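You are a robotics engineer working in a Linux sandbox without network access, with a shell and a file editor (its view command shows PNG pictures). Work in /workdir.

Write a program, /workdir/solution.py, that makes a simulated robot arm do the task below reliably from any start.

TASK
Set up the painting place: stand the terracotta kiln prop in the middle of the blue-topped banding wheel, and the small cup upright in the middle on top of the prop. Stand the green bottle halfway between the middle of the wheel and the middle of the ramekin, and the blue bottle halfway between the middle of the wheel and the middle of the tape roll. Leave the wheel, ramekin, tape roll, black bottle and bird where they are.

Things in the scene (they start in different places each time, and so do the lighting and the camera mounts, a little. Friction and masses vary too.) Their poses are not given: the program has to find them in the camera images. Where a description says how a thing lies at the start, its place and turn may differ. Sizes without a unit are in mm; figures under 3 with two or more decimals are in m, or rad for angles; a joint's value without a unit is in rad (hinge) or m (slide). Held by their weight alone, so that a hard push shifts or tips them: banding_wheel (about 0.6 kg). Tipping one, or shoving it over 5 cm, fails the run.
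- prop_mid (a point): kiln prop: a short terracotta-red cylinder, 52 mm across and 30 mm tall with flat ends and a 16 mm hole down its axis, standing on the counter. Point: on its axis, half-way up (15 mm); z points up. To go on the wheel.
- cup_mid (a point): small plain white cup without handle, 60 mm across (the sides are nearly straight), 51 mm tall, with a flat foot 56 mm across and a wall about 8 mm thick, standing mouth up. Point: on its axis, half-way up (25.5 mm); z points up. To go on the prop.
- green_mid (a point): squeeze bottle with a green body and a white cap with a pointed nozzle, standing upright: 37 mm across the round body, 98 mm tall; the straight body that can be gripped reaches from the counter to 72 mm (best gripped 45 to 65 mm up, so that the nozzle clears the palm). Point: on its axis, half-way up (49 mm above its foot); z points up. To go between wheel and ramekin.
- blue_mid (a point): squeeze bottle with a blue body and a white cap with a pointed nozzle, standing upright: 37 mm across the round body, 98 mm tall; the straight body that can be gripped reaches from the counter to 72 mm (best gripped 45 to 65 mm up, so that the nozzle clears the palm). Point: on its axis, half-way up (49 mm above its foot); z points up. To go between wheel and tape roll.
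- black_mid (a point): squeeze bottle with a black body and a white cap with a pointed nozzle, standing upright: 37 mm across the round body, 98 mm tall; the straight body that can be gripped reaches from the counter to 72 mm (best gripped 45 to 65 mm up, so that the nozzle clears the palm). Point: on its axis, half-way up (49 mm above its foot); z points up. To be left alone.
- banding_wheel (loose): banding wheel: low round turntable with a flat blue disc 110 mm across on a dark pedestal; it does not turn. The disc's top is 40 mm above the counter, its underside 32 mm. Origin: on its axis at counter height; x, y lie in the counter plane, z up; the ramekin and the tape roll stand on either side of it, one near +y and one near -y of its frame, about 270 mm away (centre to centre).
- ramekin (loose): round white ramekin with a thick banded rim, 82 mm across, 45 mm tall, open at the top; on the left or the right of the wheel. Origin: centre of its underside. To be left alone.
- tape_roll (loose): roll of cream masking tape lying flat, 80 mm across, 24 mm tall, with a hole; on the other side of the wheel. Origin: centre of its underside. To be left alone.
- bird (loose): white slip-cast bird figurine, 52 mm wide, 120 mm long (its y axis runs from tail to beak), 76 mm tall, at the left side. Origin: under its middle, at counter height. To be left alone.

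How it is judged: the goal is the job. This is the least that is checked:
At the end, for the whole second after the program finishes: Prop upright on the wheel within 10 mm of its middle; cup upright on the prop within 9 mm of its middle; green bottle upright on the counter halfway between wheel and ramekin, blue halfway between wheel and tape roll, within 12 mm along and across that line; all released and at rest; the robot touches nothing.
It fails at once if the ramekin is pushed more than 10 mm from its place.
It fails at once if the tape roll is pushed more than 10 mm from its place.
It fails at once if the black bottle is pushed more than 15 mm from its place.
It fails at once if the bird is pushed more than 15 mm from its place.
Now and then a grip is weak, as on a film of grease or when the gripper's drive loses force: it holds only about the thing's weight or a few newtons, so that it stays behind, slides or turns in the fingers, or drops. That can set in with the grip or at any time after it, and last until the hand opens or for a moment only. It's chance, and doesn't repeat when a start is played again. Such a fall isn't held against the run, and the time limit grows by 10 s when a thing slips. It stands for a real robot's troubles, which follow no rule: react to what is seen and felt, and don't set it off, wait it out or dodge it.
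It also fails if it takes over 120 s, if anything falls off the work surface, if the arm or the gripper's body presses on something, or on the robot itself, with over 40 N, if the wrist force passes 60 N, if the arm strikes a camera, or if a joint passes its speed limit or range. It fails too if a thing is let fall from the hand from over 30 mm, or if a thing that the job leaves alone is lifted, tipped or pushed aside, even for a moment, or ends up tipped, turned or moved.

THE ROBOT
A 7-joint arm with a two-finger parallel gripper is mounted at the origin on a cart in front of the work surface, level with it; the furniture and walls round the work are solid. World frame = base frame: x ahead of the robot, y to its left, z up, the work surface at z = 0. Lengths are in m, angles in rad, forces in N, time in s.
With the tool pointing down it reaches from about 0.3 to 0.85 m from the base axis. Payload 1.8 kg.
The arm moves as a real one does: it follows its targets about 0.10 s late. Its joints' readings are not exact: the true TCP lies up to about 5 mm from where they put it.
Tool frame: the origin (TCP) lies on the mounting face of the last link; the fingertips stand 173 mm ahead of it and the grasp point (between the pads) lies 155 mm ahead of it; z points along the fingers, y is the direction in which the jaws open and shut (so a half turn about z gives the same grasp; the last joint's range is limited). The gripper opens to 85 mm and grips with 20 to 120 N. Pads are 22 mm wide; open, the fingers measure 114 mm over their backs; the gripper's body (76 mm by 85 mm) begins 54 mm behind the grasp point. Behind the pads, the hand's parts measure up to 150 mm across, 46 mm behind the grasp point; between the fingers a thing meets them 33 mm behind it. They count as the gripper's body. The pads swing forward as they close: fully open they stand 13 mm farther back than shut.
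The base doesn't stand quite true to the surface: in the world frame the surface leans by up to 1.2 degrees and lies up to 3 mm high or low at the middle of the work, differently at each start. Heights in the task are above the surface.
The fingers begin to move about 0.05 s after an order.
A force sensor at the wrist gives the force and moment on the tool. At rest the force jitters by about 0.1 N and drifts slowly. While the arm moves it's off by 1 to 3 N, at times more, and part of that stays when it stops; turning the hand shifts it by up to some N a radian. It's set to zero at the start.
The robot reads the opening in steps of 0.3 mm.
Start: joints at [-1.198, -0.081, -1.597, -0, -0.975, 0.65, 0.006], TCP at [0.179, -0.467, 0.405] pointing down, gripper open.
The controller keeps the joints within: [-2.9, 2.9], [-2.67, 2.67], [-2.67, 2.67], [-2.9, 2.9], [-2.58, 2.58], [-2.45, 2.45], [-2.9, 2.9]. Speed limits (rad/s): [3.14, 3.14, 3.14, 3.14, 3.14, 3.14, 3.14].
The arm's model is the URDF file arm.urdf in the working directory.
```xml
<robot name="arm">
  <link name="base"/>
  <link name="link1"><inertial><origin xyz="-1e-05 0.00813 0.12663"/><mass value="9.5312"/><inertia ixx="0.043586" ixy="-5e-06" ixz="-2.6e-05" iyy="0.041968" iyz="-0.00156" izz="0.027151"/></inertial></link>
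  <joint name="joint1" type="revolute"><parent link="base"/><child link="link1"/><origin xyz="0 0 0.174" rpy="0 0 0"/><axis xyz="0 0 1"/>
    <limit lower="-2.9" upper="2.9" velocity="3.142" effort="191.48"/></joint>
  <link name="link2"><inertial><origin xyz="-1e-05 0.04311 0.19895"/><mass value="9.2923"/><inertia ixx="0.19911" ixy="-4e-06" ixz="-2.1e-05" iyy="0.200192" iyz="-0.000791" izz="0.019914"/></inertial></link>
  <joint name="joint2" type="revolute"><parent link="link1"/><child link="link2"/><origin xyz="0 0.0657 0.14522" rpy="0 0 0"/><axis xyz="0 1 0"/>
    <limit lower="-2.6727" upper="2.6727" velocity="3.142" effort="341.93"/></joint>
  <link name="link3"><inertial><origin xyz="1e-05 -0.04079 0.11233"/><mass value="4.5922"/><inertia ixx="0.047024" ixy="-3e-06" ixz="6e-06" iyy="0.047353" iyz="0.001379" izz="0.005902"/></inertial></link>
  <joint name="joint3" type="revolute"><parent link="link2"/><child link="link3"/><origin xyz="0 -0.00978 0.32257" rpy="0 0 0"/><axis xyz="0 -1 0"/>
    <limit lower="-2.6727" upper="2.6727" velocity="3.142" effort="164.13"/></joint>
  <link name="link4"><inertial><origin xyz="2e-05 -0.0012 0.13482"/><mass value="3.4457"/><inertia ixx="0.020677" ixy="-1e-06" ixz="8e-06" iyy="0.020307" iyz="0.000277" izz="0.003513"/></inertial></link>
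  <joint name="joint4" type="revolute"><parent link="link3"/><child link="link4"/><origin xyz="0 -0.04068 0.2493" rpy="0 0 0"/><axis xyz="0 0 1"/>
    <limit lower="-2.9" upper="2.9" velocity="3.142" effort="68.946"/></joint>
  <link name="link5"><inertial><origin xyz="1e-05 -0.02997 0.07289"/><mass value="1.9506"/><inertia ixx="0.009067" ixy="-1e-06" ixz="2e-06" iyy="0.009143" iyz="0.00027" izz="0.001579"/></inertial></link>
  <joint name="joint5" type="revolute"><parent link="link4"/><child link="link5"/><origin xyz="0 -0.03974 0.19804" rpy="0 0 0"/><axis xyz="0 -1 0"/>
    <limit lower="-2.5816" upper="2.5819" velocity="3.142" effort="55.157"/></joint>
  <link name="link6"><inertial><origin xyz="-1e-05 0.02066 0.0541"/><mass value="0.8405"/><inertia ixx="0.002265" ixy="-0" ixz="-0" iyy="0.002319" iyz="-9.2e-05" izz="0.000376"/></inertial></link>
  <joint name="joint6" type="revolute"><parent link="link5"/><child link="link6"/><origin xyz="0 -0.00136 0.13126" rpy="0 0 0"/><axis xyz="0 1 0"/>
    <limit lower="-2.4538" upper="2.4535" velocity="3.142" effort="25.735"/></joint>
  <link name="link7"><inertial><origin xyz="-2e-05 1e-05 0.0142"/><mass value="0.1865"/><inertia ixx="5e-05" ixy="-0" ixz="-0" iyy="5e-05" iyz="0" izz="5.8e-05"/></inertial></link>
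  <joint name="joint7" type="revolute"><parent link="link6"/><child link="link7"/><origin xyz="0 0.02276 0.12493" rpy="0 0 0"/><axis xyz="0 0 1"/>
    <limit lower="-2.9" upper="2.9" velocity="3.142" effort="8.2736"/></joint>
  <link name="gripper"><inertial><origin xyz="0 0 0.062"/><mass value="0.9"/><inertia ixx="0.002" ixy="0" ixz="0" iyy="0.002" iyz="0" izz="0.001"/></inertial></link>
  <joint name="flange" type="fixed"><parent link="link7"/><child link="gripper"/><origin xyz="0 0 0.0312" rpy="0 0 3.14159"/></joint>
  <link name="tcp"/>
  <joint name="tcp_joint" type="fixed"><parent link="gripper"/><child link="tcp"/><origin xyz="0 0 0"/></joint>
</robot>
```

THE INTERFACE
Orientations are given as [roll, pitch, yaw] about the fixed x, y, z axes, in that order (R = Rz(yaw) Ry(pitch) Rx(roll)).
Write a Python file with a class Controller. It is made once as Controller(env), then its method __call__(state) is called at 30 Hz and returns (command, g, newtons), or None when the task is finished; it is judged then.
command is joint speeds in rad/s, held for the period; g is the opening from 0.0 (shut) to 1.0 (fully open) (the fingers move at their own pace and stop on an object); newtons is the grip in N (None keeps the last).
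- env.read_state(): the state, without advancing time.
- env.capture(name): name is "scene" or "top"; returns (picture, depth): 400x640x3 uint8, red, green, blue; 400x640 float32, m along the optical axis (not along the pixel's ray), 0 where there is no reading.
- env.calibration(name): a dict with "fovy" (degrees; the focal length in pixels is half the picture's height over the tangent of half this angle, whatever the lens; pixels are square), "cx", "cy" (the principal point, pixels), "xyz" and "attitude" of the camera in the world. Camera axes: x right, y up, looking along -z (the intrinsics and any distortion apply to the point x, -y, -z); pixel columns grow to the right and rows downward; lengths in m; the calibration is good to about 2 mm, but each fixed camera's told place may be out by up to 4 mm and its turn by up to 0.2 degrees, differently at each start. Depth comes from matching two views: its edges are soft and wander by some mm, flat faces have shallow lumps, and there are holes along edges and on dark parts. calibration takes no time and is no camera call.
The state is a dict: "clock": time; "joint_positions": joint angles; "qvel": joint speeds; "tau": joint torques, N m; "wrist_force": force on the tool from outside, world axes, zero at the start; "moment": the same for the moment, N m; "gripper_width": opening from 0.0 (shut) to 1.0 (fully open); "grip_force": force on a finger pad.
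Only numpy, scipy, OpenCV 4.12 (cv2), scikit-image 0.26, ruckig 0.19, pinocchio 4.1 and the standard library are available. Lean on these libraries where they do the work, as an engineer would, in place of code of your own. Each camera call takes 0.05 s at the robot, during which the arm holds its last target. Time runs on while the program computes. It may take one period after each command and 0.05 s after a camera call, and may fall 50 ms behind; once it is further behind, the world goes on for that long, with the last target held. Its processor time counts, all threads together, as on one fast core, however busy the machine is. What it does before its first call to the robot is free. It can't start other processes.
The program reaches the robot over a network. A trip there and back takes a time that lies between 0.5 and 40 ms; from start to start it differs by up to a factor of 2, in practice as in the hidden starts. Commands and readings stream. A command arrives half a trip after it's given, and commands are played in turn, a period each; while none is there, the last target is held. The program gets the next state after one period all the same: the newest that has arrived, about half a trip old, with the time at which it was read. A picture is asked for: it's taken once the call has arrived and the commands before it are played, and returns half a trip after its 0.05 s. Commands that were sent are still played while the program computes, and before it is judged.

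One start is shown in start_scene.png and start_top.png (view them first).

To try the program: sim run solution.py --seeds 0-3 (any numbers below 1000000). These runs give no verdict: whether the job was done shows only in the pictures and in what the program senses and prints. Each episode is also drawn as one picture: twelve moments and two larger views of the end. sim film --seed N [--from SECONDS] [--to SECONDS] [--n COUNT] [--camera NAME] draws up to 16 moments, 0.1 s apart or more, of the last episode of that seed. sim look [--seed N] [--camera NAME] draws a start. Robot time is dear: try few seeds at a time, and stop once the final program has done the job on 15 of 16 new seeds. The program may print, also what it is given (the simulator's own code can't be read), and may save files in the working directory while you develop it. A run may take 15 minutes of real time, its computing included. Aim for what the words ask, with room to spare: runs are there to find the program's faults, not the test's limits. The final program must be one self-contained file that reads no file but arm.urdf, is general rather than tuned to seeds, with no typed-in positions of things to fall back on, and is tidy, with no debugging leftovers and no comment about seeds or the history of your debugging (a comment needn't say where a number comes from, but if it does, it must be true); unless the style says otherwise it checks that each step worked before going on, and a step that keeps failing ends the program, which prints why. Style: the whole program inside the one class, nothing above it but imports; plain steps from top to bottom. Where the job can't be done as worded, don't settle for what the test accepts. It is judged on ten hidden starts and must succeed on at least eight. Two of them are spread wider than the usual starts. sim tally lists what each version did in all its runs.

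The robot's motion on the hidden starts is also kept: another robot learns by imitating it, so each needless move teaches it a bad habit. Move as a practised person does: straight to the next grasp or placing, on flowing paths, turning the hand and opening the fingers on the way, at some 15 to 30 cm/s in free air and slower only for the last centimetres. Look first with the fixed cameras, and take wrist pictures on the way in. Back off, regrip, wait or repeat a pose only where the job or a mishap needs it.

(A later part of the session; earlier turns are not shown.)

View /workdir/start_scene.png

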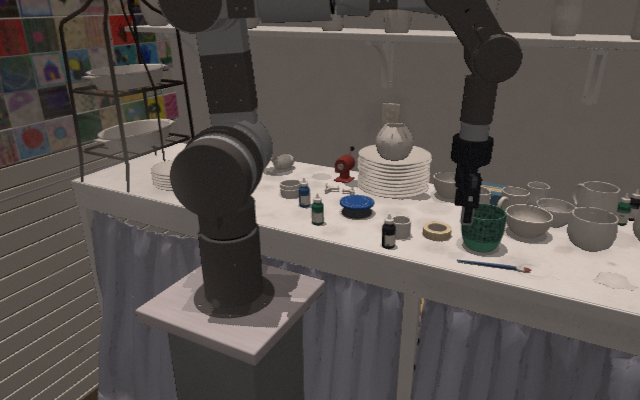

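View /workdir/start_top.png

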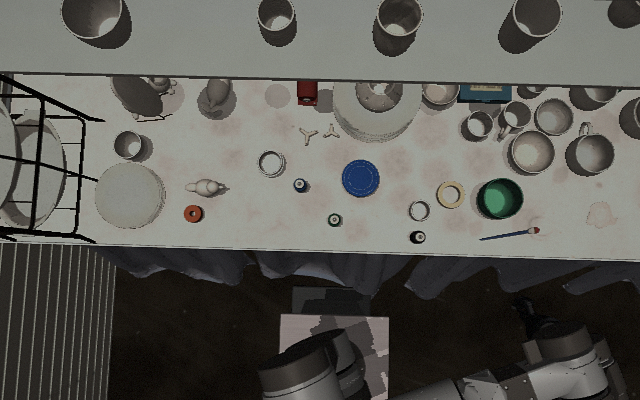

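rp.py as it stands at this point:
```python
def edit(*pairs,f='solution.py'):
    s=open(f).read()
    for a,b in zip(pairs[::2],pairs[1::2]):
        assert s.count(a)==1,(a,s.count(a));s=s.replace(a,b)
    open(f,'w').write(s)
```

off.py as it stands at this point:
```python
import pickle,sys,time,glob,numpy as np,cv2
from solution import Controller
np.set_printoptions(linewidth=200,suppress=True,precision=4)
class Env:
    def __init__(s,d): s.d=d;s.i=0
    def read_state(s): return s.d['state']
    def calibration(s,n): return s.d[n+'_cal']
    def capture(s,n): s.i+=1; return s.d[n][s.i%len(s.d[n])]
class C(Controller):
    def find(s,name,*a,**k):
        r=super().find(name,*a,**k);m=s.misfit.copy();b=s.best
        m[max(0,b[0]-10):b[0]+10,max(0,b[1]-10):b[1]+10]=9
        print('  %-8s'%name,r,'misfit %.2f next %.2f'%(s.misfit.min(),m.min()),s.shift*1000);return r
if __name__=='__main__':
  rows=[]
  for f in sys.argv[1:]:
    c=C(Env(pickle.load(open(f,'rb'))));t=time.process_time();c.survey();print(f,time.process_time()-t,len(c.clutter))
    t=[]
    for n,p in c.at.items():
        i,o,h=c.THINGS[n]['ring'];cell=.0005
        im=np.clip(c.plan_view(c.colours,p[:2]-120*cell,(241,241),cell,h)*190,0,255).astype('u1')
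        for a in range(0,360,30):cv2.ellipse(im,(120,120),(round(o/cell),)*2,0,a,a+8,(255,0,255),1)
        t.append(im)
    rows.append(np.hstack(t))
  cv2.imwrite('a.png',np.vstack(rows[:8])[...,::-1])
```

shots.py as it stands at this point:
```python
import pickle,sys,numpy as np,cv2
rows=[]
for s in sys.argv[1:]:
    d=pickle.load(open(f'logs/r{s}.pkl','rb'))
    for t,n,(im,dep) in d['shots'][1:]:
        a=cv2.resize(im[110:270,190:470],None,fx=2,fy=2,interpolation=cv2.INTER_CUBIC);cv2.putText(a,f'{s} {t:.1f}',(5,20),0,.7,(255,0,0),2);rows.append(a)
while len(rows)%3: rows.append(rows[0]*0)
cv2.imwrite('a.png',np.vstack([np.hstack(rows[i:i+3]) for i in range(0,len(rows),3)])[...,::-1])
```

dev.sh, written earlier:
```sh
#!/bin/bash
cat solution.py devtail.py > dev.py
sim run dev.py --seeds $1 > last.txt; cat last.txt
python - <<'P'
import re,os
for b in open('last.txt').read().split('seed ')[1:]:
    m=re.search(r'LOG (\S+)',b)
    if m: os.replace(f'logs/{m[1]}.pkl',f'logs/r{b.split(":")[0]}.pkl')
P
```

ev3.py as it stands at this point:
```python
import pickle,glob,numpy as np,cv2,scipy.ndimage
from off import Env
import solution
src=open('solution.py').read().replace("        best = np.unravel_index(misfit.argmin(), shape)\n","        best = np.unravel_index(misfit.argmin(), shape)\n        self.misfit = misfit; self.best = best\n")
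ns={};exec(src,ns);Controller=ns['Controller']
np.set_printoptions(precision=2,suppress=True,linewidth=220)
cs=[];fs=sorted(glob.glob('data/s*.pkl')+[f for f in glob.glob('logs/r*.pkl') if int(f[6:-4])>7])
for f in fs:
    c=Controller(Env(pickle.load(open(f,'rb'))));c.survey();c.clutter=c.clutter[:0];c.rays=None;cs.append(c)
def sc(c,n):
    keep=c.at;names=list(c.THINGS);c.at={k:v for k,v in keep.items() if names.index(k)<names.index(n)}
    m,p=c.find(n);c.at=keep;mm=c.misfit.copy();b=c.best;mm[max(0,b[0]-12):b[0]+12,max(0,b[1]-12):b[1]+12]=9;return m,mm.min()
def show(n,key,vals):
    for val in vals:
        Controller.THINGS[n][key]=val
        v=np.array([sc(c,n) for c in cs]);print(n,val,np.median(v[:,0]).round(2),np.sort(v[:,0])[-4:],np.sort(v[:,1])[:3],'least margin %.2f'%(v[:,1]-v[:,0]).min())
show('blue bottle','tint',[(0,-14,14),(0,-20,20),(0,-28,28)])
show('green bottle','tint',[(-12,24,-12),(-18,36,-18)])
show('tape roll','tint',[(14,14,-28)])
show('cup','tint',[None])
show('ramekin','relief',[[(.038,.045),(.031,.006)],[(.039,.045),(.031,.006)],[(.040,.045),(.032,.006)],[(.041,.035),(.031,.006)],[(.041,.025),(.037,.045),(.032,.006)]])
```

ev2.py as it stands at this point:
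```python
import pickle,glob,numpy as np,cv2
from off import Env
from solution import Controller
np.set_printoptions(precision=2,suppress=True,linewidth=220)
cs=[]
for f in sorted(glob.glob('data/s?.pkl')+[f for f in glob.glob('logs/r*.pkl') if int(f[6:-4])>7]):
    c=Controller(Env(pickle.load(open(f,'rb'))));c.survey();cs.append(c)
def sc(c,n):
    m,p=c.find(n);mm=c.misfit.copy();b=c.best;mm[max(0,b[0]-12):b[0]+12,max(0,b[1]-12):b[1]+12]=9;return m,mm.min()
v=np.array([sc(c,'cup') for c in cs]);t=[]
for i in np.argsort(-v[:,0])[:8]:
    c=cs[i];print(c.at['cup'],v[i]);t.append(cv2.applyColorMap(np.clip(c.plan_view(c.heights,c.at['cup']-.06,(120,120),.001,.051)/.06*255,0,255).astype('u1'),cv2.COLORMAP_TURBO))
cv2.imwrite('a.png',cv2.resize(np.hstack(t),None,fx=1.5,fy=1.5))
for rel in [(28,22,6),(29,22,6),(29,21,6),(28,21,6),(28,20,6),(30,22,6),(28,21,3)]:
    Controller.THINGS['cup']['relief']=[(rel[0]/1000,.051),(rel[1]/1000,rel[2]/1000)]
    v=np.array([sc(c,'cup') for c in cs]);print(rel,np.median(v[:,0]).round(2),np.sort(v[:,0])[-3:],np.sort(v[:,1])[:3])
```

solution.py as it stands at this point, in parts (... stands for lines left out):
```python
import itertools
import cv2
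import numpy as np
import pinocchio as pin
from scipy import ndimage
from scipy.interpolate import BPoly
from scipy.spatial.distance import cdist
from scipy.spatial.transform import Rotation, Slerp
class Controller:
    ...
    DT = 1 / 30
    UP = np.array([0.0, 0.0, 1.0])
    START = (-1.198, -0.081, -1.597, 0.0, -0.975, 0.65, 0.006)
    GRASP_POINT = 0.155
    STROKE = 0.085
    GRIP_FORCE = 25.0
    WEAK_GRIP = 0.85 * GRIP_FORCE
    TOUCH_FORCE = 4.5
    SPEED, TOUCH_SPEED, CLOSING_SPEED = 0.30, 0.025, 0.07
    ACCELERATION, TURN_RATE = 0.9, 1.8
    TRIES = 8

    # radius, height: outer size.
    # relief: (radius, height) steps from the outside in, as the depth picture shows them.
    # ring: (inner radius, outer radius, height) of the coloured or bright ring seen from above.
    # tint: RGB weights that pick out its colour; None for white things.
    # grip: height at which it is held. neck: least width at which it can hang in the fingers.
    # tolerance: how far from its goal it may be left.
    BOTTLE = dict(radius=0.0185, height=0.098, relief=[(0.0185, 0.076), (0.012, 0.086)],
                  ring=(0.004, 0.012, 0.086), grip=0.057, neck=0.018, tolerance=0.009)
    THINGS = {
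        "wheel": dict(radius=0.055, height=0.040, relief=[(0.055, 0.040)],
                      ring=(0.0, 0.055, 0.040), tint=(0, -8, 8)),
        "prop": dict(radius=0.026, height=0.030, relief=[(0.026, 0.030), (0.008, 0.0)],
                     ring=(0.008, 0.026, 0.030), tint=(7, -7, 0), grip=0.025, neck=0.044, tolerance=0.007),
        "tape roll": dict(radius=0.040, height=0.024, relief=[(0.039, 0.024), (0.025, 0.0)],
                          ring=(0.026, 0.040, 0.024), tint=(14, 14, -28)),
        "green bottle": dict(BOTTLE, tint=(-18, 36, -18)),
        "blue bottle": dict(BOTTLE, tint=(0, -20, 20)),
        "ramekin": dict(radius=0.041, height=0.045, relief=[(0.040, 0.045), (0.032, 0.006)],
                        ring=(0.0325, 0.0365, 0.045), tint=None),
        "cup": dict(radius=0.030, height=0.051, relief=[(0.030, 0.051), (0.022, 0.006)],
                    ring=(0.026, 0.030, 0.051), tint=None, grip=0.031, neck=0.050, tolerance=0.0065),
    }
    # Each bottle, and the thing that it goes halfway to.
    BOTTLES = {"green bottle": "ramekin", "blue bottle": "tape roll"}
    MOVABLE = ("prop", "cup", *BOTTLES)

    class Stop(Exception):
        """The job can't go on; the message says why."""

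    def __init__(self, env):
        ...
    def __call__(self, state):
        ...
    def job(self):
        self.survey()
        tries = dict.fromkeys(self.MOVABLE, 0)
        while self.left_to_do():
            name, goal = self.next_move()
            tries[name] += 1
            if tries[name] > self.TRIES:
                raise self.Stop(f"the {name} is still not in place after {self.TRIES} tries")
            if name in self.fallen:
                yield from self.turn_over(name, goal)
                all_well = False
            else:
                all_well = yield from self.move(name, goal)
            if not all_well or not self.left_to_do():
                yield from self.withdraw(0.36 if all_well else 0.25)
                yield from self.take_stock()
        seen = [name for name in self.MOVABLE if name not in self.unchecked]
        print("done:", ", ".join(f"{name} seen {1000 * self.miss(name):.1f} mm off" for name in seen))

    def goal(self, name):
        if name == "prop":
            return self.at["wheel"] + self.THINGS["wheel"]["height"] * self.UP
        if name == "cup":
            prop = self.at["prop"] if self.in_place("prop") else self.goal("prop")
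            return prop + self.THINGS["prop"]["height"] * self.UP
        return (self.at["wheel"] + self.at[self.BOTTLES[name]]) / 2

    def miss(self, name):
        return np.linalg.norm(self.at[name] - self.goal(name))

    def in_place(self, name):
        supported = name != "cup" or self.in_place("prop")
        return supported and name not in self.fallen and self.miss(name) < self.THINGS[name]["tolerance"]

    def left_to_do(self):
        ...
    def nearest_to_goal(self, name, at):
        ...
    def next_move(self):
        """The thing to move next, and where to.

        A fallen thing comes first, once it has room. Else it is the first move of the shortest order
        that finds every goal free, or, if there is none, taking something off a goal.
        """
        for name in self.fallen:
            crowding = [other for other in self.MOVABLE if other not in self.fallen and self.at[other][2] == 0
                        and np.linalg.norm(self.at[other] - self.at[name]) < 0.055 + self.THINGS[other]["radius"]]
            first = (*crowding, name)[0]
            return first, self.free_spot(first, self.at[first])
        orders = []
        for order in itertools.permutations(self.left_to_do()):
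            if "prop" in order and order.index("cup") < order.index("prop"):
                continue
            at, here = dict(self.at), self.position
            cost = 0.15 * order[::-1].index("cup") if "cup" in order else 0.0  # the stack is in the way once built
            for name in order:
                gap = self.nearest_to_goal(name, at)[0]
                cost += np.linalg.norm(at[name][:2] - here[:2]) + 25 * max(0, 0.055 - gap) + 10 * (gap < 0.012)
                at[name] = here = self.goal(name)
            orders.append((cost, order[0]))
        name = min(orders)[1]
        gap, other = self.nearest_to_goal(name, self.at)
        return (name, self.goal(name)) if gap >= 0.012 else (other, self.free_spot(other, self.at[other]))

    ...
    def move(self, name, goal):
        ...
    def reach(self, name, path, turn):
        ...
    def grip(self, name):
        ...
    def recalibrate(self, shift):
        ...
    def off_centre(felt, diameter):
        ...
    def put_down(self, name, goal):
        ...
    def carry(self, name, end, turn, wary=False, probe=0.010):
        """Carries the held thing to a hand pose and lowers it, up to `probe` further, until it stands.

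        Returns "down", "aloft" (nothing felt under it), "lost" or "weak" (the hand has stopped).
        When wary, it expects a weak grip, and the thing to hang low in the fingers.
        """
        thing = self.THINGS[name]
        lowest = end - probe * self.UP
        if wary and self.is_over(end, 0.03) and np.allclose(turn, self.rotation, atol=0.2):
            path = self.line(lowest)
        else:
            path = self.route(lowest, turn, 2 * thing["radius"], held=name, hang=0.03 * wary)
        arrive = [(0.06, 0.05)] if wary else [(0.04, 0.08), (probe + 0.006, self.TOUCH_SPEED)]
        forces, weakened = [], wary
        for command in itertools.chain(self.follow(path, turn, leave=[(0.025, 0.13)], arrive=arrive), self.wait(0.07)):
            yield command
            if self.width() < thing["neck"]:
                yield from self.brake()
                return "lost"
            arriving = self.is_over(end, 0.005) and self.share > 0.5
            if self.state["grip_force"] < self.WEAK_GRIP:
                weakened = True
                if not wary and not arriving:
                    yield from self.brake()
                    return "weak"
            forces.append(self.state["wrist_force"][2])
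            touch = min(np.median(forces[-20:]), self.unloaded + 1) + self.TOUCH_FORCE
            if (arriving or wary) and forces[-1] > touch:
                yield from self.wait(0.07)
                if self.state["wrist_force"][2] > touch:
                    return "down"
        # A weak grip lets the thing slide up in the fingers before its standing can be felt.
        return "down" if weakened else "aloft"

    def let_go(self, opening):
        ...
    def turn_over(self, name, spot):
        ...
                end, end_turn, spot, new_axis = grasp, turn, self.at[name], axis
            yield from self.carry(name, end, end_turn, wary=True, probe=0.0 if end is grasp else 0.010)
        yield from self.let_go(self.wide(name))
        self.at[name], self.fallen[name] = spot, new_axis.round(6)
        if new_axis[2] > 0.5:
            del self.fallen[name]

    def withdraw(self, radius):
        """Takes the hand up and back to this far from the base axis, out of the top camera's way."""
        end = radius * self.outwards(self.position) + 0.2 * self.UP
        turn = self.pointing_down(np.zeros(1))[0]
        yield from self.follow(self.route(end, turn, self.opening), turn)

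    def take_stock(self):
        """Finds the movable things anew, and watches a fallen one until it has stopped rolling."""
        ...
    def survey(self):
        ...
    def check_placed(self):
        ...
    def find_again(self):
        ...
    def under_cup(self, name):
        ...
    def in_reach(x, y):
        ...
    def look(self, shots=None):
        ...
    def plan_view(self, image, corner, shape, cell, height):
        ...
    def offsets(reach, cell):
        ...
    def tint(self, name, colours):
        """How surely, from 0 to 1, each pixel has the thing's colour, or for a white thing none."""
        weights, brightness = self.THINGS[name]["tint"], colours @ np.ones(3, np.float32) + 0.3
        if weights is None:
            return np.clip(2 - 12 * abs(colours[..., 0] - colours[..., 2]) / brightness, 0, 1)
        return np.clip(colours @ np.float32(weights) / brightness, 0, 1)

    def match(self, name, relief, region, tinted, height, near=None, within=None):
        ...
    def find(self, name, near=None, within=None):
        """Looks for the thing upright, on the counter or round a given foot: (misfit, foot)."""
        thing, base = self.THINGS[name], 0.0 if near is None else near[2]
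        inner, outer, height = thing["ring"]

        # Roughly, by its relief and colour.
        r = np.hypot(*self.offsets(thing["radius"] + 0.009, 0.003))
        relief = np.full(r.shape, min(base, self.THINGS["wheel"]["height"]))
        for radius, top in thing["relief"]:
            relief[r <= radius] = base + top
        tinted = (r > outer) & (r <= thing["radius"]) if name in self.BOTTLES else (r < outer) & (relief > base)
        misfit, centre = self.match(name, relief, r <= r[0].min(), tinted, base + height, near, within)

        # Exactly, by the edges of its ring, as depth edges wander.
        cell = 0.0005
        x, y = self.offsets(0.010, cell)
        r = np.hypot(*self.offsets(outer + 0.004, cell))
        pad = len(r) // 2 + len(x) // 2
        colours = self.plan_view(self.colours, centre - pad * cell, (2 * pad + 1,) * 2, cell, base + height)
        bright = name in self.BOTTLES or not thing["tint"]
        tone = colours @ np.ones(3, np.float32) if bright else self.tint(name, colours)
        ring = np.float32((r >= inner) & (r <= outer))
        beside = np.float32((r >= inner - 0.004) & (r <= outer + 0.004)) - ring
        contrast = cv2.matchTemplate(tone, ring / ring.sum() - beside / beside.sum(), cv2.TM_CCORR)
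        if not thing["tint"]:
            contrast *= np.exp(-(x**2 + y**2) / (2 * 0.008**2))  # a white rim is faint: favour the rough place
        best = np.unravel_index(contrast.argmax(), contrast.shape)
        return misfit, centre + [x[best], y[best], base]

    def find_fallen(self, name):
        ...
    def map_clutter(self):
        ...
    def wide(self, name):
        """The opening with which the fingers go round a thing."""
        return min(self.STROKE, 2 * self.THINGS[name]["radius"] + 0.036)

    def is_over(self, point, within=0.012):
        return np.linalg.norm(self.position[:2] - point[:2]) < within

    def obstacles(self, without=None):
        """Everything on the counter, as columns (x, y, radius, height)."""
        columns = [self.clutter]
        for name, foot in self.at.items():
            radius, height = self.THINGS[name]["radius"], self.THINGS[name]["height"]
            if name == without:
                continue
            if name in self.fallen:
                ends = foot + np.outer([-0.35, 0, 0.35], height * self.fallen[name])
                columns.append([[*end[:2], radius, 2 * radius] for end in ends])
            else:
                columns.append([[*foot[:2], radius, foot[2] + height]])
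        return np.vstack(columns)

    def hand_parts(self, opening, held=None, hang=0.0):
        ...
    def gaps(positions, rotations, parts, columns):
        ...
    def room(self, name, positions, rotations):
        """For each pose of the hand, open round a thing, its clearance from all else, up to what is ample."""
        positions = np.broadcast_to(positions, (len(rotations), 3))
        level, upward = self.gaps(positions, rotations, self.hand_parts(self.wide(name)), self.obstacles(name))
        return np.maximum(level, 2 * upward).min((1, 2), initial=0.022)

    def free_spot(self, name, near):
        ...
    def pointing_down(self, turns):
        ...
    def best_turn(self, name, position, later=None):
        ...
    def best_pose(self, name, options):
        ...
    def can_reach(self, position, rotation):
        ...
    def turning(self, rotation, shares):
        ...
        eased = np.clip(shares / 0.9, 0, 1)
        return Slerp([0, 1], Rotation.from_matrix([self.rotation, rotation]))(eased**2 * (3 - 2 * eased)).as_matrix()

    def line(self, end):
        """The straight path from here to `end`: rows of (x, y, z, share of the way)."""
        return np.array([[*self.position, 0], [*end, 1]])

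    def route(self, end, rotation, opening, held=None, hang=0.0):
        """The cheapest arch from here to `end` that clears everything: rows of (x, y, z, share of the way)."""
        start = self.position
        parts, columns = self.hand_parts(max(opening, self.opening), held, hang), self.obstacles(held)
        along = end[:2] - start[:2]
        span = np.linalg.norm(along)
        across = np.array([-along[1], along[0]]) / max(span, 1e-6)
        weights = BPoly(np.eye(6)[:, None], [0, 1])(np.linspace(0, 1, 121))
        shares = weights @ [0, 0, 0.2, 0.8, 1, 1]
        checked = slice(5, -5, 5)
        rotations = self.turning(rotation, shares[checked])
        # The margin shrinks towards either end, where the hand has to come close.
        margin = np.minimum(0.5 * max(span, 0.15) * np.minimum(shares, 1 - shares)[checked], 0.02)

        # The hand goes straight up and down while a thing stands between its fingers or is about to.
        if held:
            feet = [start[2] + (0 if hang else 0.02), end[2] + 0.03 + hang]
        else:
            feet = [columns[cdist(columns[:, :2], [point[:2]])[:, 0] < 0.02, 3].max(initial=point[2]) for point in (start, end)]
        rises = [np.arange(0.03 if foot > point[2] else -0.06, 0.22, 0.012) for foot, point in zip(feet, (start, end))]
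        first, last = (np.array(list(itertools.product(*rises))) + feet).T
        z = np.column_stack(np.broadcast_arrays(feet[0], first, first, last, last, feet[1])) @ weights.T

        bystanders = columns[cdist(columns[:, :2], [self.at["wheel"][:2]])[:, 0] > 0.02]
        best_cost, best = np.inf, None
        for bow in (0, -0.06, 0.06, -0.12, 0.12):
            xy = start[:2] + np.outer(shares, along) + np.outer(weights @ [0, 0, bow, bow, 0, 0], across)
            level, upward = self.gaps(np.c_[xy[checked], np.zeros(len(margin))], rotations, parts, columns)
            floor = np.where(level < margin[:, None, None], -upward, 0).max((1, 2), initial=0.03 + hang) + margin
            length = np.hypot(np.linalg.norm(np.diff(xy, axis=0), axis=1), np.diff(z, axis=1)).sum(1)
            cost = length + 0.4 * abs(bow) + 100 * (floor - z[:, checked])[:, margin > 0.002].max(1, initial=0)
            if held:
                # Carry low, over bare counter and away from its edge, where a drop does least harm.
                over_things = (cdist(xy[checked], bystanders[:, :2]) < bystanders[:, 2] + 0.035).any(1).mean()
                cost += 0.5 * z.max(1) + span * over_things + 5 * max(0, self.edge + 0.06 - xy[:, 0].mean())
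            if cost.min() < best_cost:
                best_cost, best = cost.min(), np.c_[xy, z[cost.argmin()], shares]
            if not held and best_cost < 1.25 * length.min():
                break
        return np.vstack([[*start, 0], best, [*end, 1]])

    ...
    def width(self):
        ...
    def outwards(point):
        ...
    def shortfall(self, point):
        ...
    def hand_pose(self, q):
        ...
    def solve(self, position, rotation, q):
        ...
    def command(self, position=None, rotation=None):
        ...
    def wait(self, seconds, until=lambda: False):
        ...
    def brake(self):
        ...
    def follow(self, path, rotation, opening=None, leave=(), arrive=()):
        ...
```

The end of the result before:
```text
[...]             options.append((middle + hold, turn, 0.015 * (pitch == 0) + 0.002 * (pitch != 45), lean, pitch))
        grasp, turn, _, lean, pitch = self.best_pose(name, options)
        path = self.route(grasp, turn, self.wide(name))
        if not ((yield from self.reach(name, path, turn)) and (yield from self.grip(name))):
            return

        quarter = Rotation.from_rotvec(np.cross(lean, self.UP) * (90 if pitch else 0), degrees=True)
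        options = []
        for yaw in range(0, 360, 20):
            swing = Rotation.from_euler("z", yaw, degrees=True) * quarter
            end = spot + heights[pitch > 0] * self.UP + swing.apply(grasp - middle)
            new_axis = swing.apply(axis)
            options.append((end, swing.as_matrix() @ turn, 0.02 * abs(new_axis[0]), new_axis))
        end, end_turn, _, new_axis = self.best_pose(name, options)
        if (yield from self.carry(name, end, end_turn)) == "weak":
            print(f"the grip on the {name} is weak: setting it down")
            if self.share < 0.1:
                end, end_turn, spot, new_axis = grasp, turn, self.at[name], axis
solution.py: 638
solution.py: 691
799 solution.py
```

```bash
cd /workdir; python - <<'E'
from rp import edit
edit('''                yield from self.withdraw(0.36 if all_well else 0.25)
''','''                yield from self.withdraw(min(self.at[name][0] for name in self.MOVABLE) if all_well else self.edge)
''',
'''    def withdraw(self, radius):
        """Takes the hand up and back to this far from the base axis, out of the top camera's way."""
        end = radius *''','''    def withdraw(self, x):
        """Takes the hand up and back until the top camera sees what stands at x and beyond."""
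        end = max(x - 0.17, 0.25) *''')
E
sed -n '638p;691p' solution.py; for s in 130 102 117 116; do ./dev.sh $s | grep -v "drawn\|run$\|LOG\|printed"; done
```

```text
        cost = (0.006 if later is None else 0.003) * abs(turns) + 0.05 * np.maximum(0, last_joint - 2.2) - self.room(name, position, rotations)
            feet = [columns[cdist(columns[:, :2], [point[:2]])[:, 0] < 0.02, 3].max(initial=point[2]) for point in (start, end)]
seed 130: ran (22.52 s, 0.16 s of it while the program computed)
  peaks (forces smoothed over 0.04 s; joint_speed as a share of its limit): {'wrist_N': 22.75, 'joint_speed': 0.57}
    3.0 green bottle grip [ 0.461 -0.338  0.   ] shift [-0.6  0.1] room 0.022
    6.2   carry down [0.456 0.166 0.057] dz -4.0 room -0.005
          see green bottle 6.47 [25. 29.]
    9.1 prop grip [0.386 0.193 0.   ] shift [1.3 3.8] room 0.016
    11.1   carry down [0.45  0.031 0.065] dz -3.7 room 0.009
          see prop 0.36 [1.5 0.5]
          see green bottle 0.79 [ 3.5 -1.5]
    13.3 cup grip [ 0.514 -0.105  0.   ] shift [-0.  -0.1] room 0.022
    15.1   carry down [0.451 0.032 0.101] dz -3.8 room 0.020
          see cup 0.37 [ 2.5 -0.5]
    17.9 blue bottle grip [ 0.388 -0.171  0.   ] shift [0.6 1.6] room 0.022
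    19.5   carry down [ 0.446 -0.104  0.057] dz -4.2 room 0.022
          see cup 0.36 [ 0.  -0.5]
          see green bottle 0.78 [0. 0.]
          see blue bottle 0.23 [ 1. -1.]
    done: prop seen 1.6 mm off, cup seen 2.7 mm off, green bottle seen 3.8 mm off, blue bottle seen 1.4 mm off
seed 102: ran (22.67 s, 0.14 s of it while the program computed)
  peaks (forces smoothed over 0.04 s; joint_speed as a share of its limit): {'wrist_N': 21.87, 'joint_speed': 0.53}
    3.5 prop grip [ 0.546 -0.149  0.   ] shift [ 1.5 -1.2] room 0.022
    5.3   carry down [ 0.459 -0.02   0.065] dz -3.2 room 0.010
          see prop 0.38 [ 3.5 -1. ]
    8.1 green bottle grip [0.4   0.157 0.   ] shift [4.5 3.9] room 0.022
    10.5   carry down [ 0.45  -0.156  0.057] dz -3.0 room 0.008
          see green bottle 0.79 [ 1. -2.]
    13.2 cup grip [0.47  0.095 0.   ] shift [-1.  -0.6] room 0.022
    14.9   carry down [ 0.462 -0.021  0.101] dz -2.2 room 0.022
          see cup 0.47 [2.5 1. ]
    17.8 blue bottle grip [0.39  0.233 0.   ] shift [1.2 0.7] room 0.022
    19.6   carry down [0.47  0.114 0.057] dz -4.3 room 0.022
          see cup 0.48 [0. 0.]
          see green bottle 0.76 [0. 0.]
          see blue bottle 0.54 [ 0.5 -1. ]
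    done: prop seen 3.6 mm off, cup seen 2.7 mm off, green bottle seen 2.2 mm off, blue bottle seen 1.1 mm off
seed 117: ran (25.69 s, 0.17 s of it while the program computed)
  peaks (forces smoothed over 0.04 s; joint_speed as a share of its limit): {'wrist_N': 14.52, 'joint_speed': 0.71}
    3.5 green bottle grip [ 0.476 -0.068  0.   ] shift [-2.  -0.8] room 0.022
    5.1   carry down [ 0.511 -0.048  0.057] dz -4.9 room 0.022
          see green bottle 0.64 [-1.   0.5]
    8.0 prop grip [0.476 0.258 0.   ] shift [0.1 0.1] room 0.022
    9.8   carry down [0.52  0.087 0.065] dz -2.5 room 0.011
          see prop 0.35 [1.  1.5]
    13.2 blue bottle grip [ 0.453 -0.359  0.   ] shift [0. 0.] room 0.015
    16.6   carry down [0.528 0.221 0.057] dz -3.3 room 0.022
          see blue bottle 0.31 [ 3.5 -1.5]
    19.2 cup grip [0.428 0.012 0.   ] shift [-0.   1.8] room 0.022
    19.6   carry weak [0.521 0.089 0.101] dz -51.1 room 0.022
    the grip on the cup is weak: setting it down
    20.0   carry down [0.427 0.014 0.031] dz 7.3 room 0.022
    21.0 cup grip [ 0.427  0.014 -0.   ] shift [-0.   0.2] room 0.022
    22.8   carry down [0.521 0.089 0.101] dz -2.7 room 0.022
          see cup 0.44 [ 3. -2.]
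          see green bottle 0.44 [ 1.  -0.5]
          see blue bottle 0.28 [ 0.  -0.5]
    done: prop seen 1.8 mm off, cup seen 3.6 mm off, green bottle seen 0.0 mm off, blue bottle seen 4.0 mm off
seed 116: ran (23.48 s, 0.16 s of it while the program computed)
  peaks (forces smoothed over 0.04 s; joint_speed as a share of its limit): {'wrist_N': 19.03, 'joint_speed': 0.29}
          survey tape roll 0.71
          survey blue bottle 0.65
    2.8 blue bottle grip [ 0.392 -0.352  0.   ] shift [-1.8 -0.4] room 0.022
    6.0   carry down [0.513 0.211 0.057] dz -3.1 room 0.022
          see blue bottle 0.29 [ 3.5 -3. ]
    8.6 prop grip [0.38  0.347 0.   ] shift [2.  1.7] room 0.022
    11.1   carry down [0.537 0.078 0.065] dz -3.5 room 0.009
          see prop 0.26 [-0.5  0. ]
    13.4 cup grip [ 0.523 -0.11   0.   ] shift [-0.3 -0.3] room 0.022
    15.3   carry down [0.537 0.078 0.101] dz -2.7 room 0.022
          see cup 0.30 [ 0.5 -0.5]
    18.3 green bottle grip [ 0.51  -0.249  0.   ] shift [-3.3 -0.1] room 0.018
    20.4   carry down [ 0.561 -0.055  0.057] dz -4.4 room 0.022
          see cup 0.27 [0. 0.]
          see green bottle 0.28 [ 2.5 -1. ]
          see blue bottle 0.31 [0. 0.]
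    done: prop seen 0.5 mm off, cup seen 0.7 mm off, green bottle seen 2.7 mm off, blue bottle seen 4.6 mm off
```

```bash
cd /workdir; cat > moved.py <<'E'
import pickle,sys,numpy as np,cv2
from off import *
t=[]
for s in sys.argv[1:]:
    d=pickle.load(open(f'logs/r{s}.pkl','rb'));c=Controller(Env(d));c.survey()
    Controller.THINGS['black']=dict(Controller.BOTTLE,tint=(1,1,1));Controller.BOTTLES['black']='wheel';c.clutter=c.clutter[:0]
    m,b0=c.find('black');A=c.colours;c.look([d['shots'][-1][2]]);m1,b1=c.find('black',b0,.02)
    print(s,'black',b0,'moved',((b1-b0)*1000).round(1),[((c.find(n,c.at[n],.02)[1]-c.at[n])*1000).round(1)[:2] for n in('ramekin','tape roll')],'gap to goals',[round(np.linalg.norm(c.goal(n)-b0)*1000-37) for n in('green bottle','blue bottle')])
    del Controller.THINGS['black'],Controller.BOTTLES['black']
    t.append(cv2.resize(np.hstack([d['shots'][0][2][0][110:270,170:470],d['shots'][-1][2][0][110:270,170:470]]),None,fx=2.5,fy=2.5,interpolation=cv2.INTER_CUBIC))
cv2.imwrite('a.png',np.vstack(t[:3])[...,::-1])
E
python moved.py 130 102 117 116 21 22 23 24 25 26 27
```

View /workdir/a.png

```text
130 black [0.4745 0.186  0.    ] moved [6.5 9.  0. ] [array([0., 0.]), array([0., 0.])] gap to goals [-9, 255]
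102 black [ 0.4765 -0.179   0.    ] moved [ 3.5 -2.5  0. ] [array([0., 0.]), array([0., 0.])] gap to goals [-2, 256]
117 black [0.3685 0.293  0.    ] moved [ 0.  -0.5  0. ] [array([0., 0.]), array([-0.5, -1. ])] gap to goals [333, 138]
116 black [0.399  0.1235 0.    ] moved [0. 0. 0.] [array([ 0. , -0.5]), array([0., 0.])] gap to goals [204, 106]
21 black [0.4255 0.0135 0.    ] moved [ 21. -19.   0.] [array([0., 0.]), array([0., 0.])] gap to goals [184, 150]
22 black [ 0.394  -0.1365  0.    ] moved [0. 0. 0.] [array([ 0. , -0.5]), array([0., 0.])] gap to goals [267, 111]
23 black [ 0.413  -0.3045  0.    ] moved [ 0.  -0.5  0. ] [array([ 0. , -0.5]), array([-0.5,  0. ])] gap to goals [136, 385]
24 black [0.411 0.326 0.   ] moved [0. 0. 0.] [array([0., 0.]), array([0., 0.])] gap to goals [479, 217]
25 black [0.383  0.3325 0.    ] moved [0. 0. 0.] [array([ 0.5, -0.5]), array([0., 0.])] gap to goals [502, 274]
26 black [ 0.392 -0.308  0.   ] moved [0. 0. 0.] [array([0., 0.]), array([0., 0.])] gap to goals [428, 222]
27 black [0.435  0.1375 0.    ] moved [0.5 0.  0. ] [array([0., 0.]), array([0., 0.])] gap to goals [290, 133]
```

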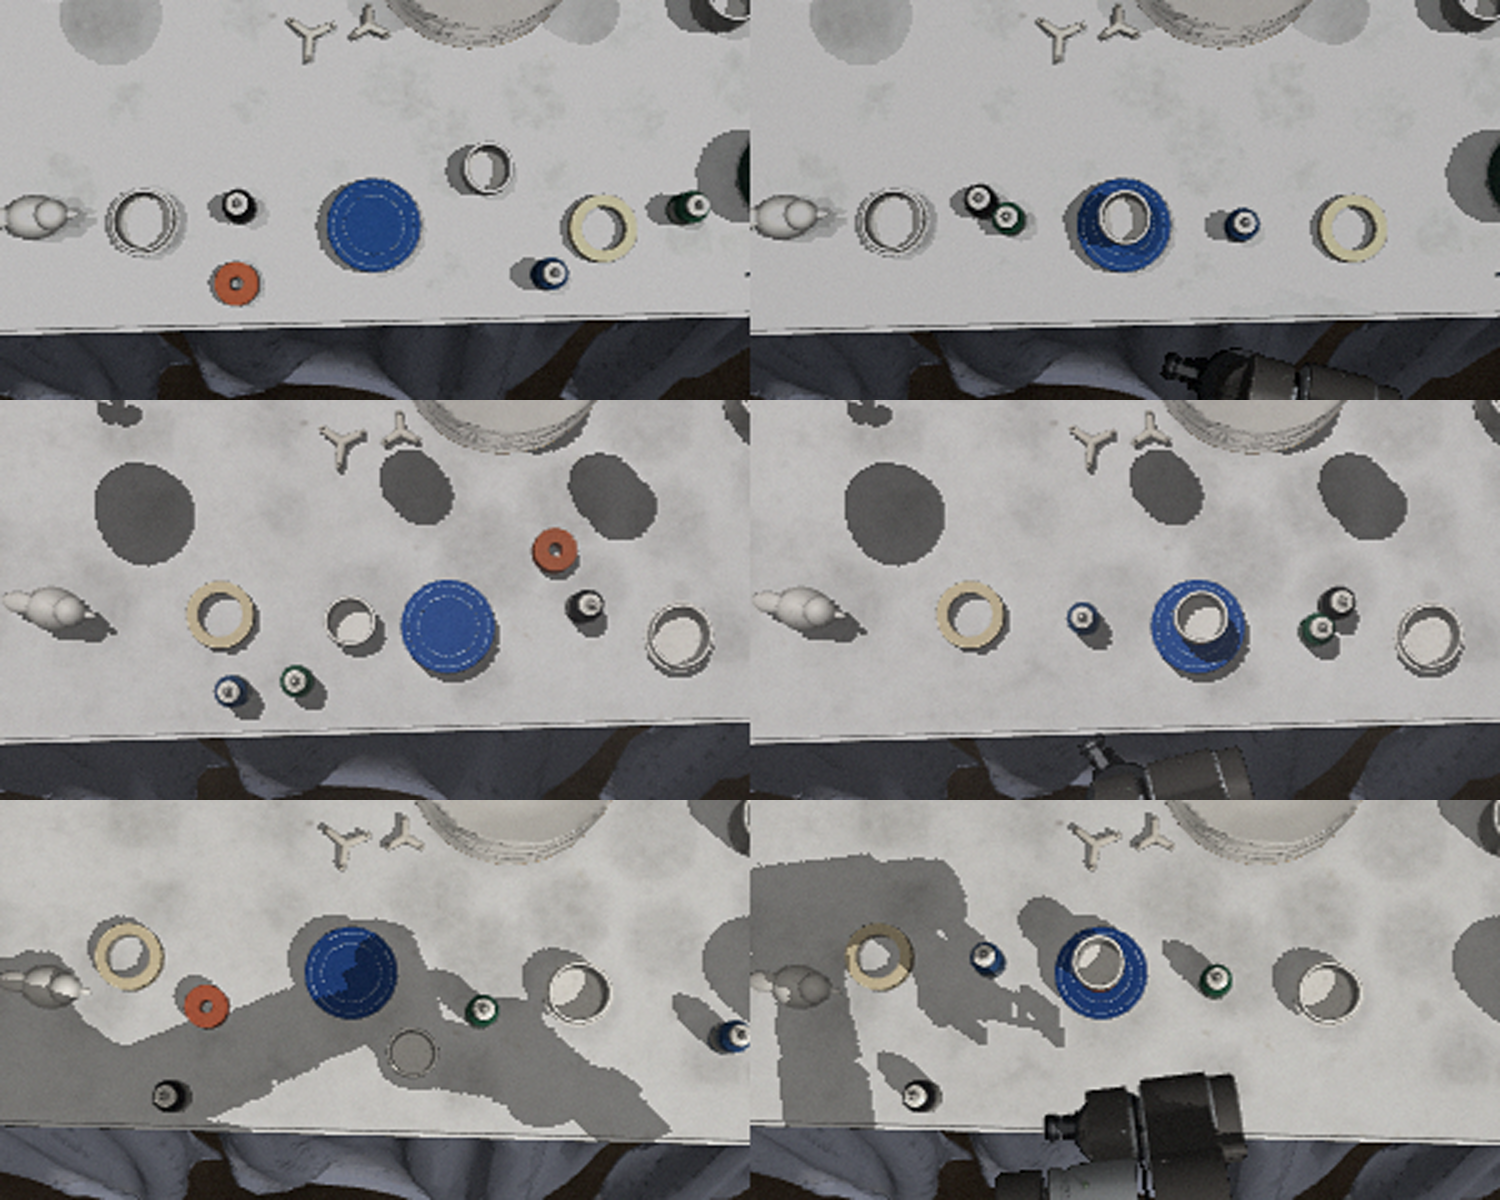

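```bash
cd /workdir; python - <<'E'
from rp import edit
edit('''        "ramekin": dict(radius''','''        "black bottle": dict(BOTTLE, tint=None),
        "ramekin": dict(radius''',
"    # Each bottle, and the thing that it goes halfway to.","    # Each bottle to be moved, and the thing that it goes halfway to.",
"for white things.","for things without colour.",
"or for a white thing none.","or, for a thing without one, none.",
'''        inner, outer, height = thing["ring"]
''','''        inner, outer, height = thing["ring"]
        is_bottle = "bottle" in name
''',
'''(r <= thing["radius"]) if name in self.BOTTLES else''','''(r <= thing["radius"]) if is_bottle else''',
"        bright = name in self.BOTTLES or not","        bright = is_bottle or not",
'''        if not thing["tint"]:
            contrast''','''        if bright and not is_bottle:
            contrast''',
'''    # tolerance: how far from its goal it may be left.
''','''    # tolerance: how far from its goal it may be left; for a bottle, along and across its line.
''',
"neck=0.018, tolerance=0.009","neck=0.018, tolerance=0.008",
'''    TRIES = 8
''','''    HALFWAY = 0.012  # how far along or across its line a bottle still counts as halfway
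    TRIES = 8
''',
'''        self.survey()
        tries''','''        self.survey()
        self.spots = {name: self.halfway_spot(name) for name in self.BOTTLES}
        tries''',
'''        return (self.at["wheel"] + self.at[self.BOTTLES[name]]) / 2

    def miss(self, name):
        return np.linalg.norm(self.at[name] - self.goal(name))

    def in_place(self, name):
        supported = name != "cup" or self.in_place("prop")
        return supported and name not in self.fallen and self.miss(name) < self.THINGS[name]["tolerance"]
''','''        return self.spots[name]

    def off_halfway(self, name, points):
        """How far points lie from a bottle's halfway point: the most of along its line, across it and up."""
        wheel, other = self.at["wheel"], self.at[self.BOTTLES[name]]
        along = (other - wheel) / np.linalg.norm(other - wheel)
        return abs((points - (wheel + other) / 2) @ np.c_[along, np.cross(self.UP, along), self.UP]).max(-1)

    def halfway_spot(self, name):
        """A bottle's halfway point or, if a thing to be left alone crowds it, the nearest place clear of that."""
        x, y = (offset.ravel() for offset in self.offsets(0.04, 0.001))
        spots = (self.at["wheel"] + self.at[self.BOTTLES[name]]) / 2 + np.c_[x, y, np.zeros(len(x))]
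        columns = self.obstacles(*self.MOVABLE)
        columns = columns[cdist(columns[:, :2], spots[:, :2].mean(0)[None])[:, 0] < 0.15]
        gap = (cdist(spots[:, :2], columns[:, :2]) - columns[:, 2]).min(1) - self.THINGS[name]["radius"]
        slack = np.minimum(gap, self.HALFWAY - self.off_halfway(name, spots)).clip(max=0.008)
        best = np.argmin(np.hypot(x, y) - 10 * slack + 100 * np.maximum(0, 0.002 - gap))
        if x[best] or y[best]:
            print(f"the {name}'s place is crowded: it goes {1000 * np.hypot(x[best], y[best]):.0f} mm from halfway")
        return spots[best]

    def miss(self, name):
        if name in self.BOTTLES:
            return self.off_halfway(name, self.at[name])
        return np.linalg.norm(self.at[name] - self.goal(name))

    def in_place(self, name):
        tolerance = self.THINGS[name]["tolerance"]
        if name in self.BOTTLES:
            tolerance = max(tolerance, self.off_halfway(name, self.goal(name)) + 0.0025)
        supported = name != "cup" or self.in_place("prop")
        return supported and name not in self.fallen and self.miss(name) < tolerance
''',
'''    def obstacles(self, without=None):
        """Everything on the counter, as columns (x, y, radius, height)."""''','''    def obstacles(self, *without):
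        """Everything on the counter but the named things, as columns (x, y, radius, height)."""''',
"            if name == without:\n","            if name in without:\n",
'''            else:
                columns.append([[*foot[:2], radius, foot[2] + height]])
''','''            elif "bottle" in name:
                columns.append([[*foot[:2], r, foot[2] + top] for r, top in self.BOTTLE["relief"] + [(0.005, height)]])
            else:
                columns.append([[*foot[:2], radius, foot[2] + height]])
''',
'''        """For each pose of the hand, open round a thing, its clearance from all else, up to what is ample."""
        positions = np.broadcast_to(positions, (len(rotations), 3))
        level, upward = self.gaps(positions, rotations, self.hand_parts(self.wide(name)), self.obstacles(name))
''','''        """For each pose of the hand, open or shut round a thing, its clearance from all else, up to what is ample."""
        positions = np.broadcast_to(positions, (len(rotations), 3))
        parts = np.vstack([self.hand_parts(self.wide(name)), self.hand_parts(2 * self.THINGS[name]["radius"])])
        level, upward = self.gaps(positions, rotations, parts, self.obstacles(name))
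''',
'''        cost = (0.006 if later is None else 0.003) * abs(turns) + 0.05 * np.maximum(0, last_joint - 2.2) - self.room(name, position, rotations)
''','''        cost = (0.006 if later is None else 0.003) * abs(turns) + 0.05 * np.maximum(0, last_joint - 2.2)
        cost -= self.room(name, position, rotations)
''',
'''        # The hand goes straight up and down while a thing stands between its fingers or is about to.
        if held:
            feet = [start[2] + (0 if hang else 0.02), end[2] + 0.03 + hang]
        else:
            feet = [columns[cdist(columns[:, :2], [point[:2]])[:, 0] < 0.02, 3].max(initial=point[2]) for point in (start, end)]
''','''        # The hand goes straight up and down near a held thing's place, and past a thing between the open fingers.
        if held:
            feet = [max(start[2] + (0 if hang else 0.02), self.clear_height(held, start)),
                    max(end[2] + 0.03, self.clear_height(held, end)) + hang]
        else:
            feet = [columns[cdist(columns[:, :2], [point[:2]])[:, 0] < 0.02, 3].max(initial=point[2])
                    for point in (start, end)]
''',
'''    def route(self, end,''','''    def clear_height(self, name, point):
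        """The hand's height at which a held thing is above all that stands close beside it at a point."""
        thing, columns = self.THINGS[name], self.obstacles(name)
        close = cdist(columns[:, :2], [point[:2]])[:, 0] < columns[:, 2] + thing["radius"] + 0.012
        return columns[close, 3].max(initial=0) + thing["grip"]

    def route(self, end,''',
'''        arrive = [(0.06, 0.05)] if wary else [(0.04, 0.08), (probe + 0.006, self.TOUCH_SPEED)]
''','''        arrive = [(max(0.04, self.clear_height(name, end) - lowest[2] + 0.01), 0.08),
                  (0.06, 0.05) if wary else (probe + 0.006, self.TOUCH_SPEED)]
''',
'''                cost += np.linalg.norm(at[name][:2] - here[:2]) + 25''','''                if name in self.BOTTLES and self.off_halfway(name, self.goal(name)) > 0.001:
                    cost -= 0.4 * order.index(name)  # a crowded place is safer once the grips have calibrated the arm
                cost += np.linalg.norm(at[name][:2] - here[:2]) + 25''')
E
cat > bl.py <<'E'
import pickle,glob,numpy as np
from off import Env
from solution import Controller
R=[]
for f in sorted(glob.glob('data/s*.pkl')+[f for f in glob.glob('logs/r*.pkl') if 7<int(f[6:-4])<100]):
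    c=Controller(Env(pickle.load(open(f,'rb'))));c.survey();m=c.find('black bottle')[0]
    for n,o in c.BOTTLES.items():
        mid=(c.at['wheel']+c.at[o])/2;d=np.linalg.norm(mid-c.at['black bottle']);s=c.halfway_spot(n)
        R.append((round(d*1000),f,round(float(m),2),c.at['wheel'][:2].round(2).tolist(),round(c.off_halfway(n,s)*1000,1),round(np.linalg.norm(s-c.at['black bottle'])*1000-37,1)))
for r in sorted(R)[:8]:print(r)
print(len(R)//2,sorted(r[2] for r in R)[-6:])
E
python bl.py; python shots.py 21
```

View /workdir/a.png

```text
the green bottle's place is crowded: it goes 8 mm from halfway
the green bottle's place is crowded: it goes 12 mm from halfway
(28, 'data/s130.pkl', 0.28, [0.45, 0.03], np.float64(9.3), np.float64(2.7))
(35, 'data/s102.pkl', 0.37, [0.46, -0.02], np.float64(5.7), np.float64(5.8))
(72, 'data/s124.pkl', 0.36, [0.47, -0.02], np.float64(0.0), np.float64(35.5))
(84, 'data/s145.pkl', 0.45, [0.56, -0.03], np.float64(0.0), np.float64(47.2))
(88, 'data/s120.pkl', 0.24, [0.53, 0.02], np.float64(0.0), np.float64(50.7))
(104, 'data/s114.pkl', 0.38, [0.51, -0.08], np.float64(0.0), np.float64(67.3))
(106, 'data/s122.pkl', 0.46, [0.54, -0.04], np.float64(0.0), np.float64(69.0))
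(110, 'data/s115.pkl', 0.42, [0.46, -0.06], np.float64(0.0), np.float64(72.6))
79 [0.61, 0.61, 0.64, 0.64, 0.73, 0.73]
```

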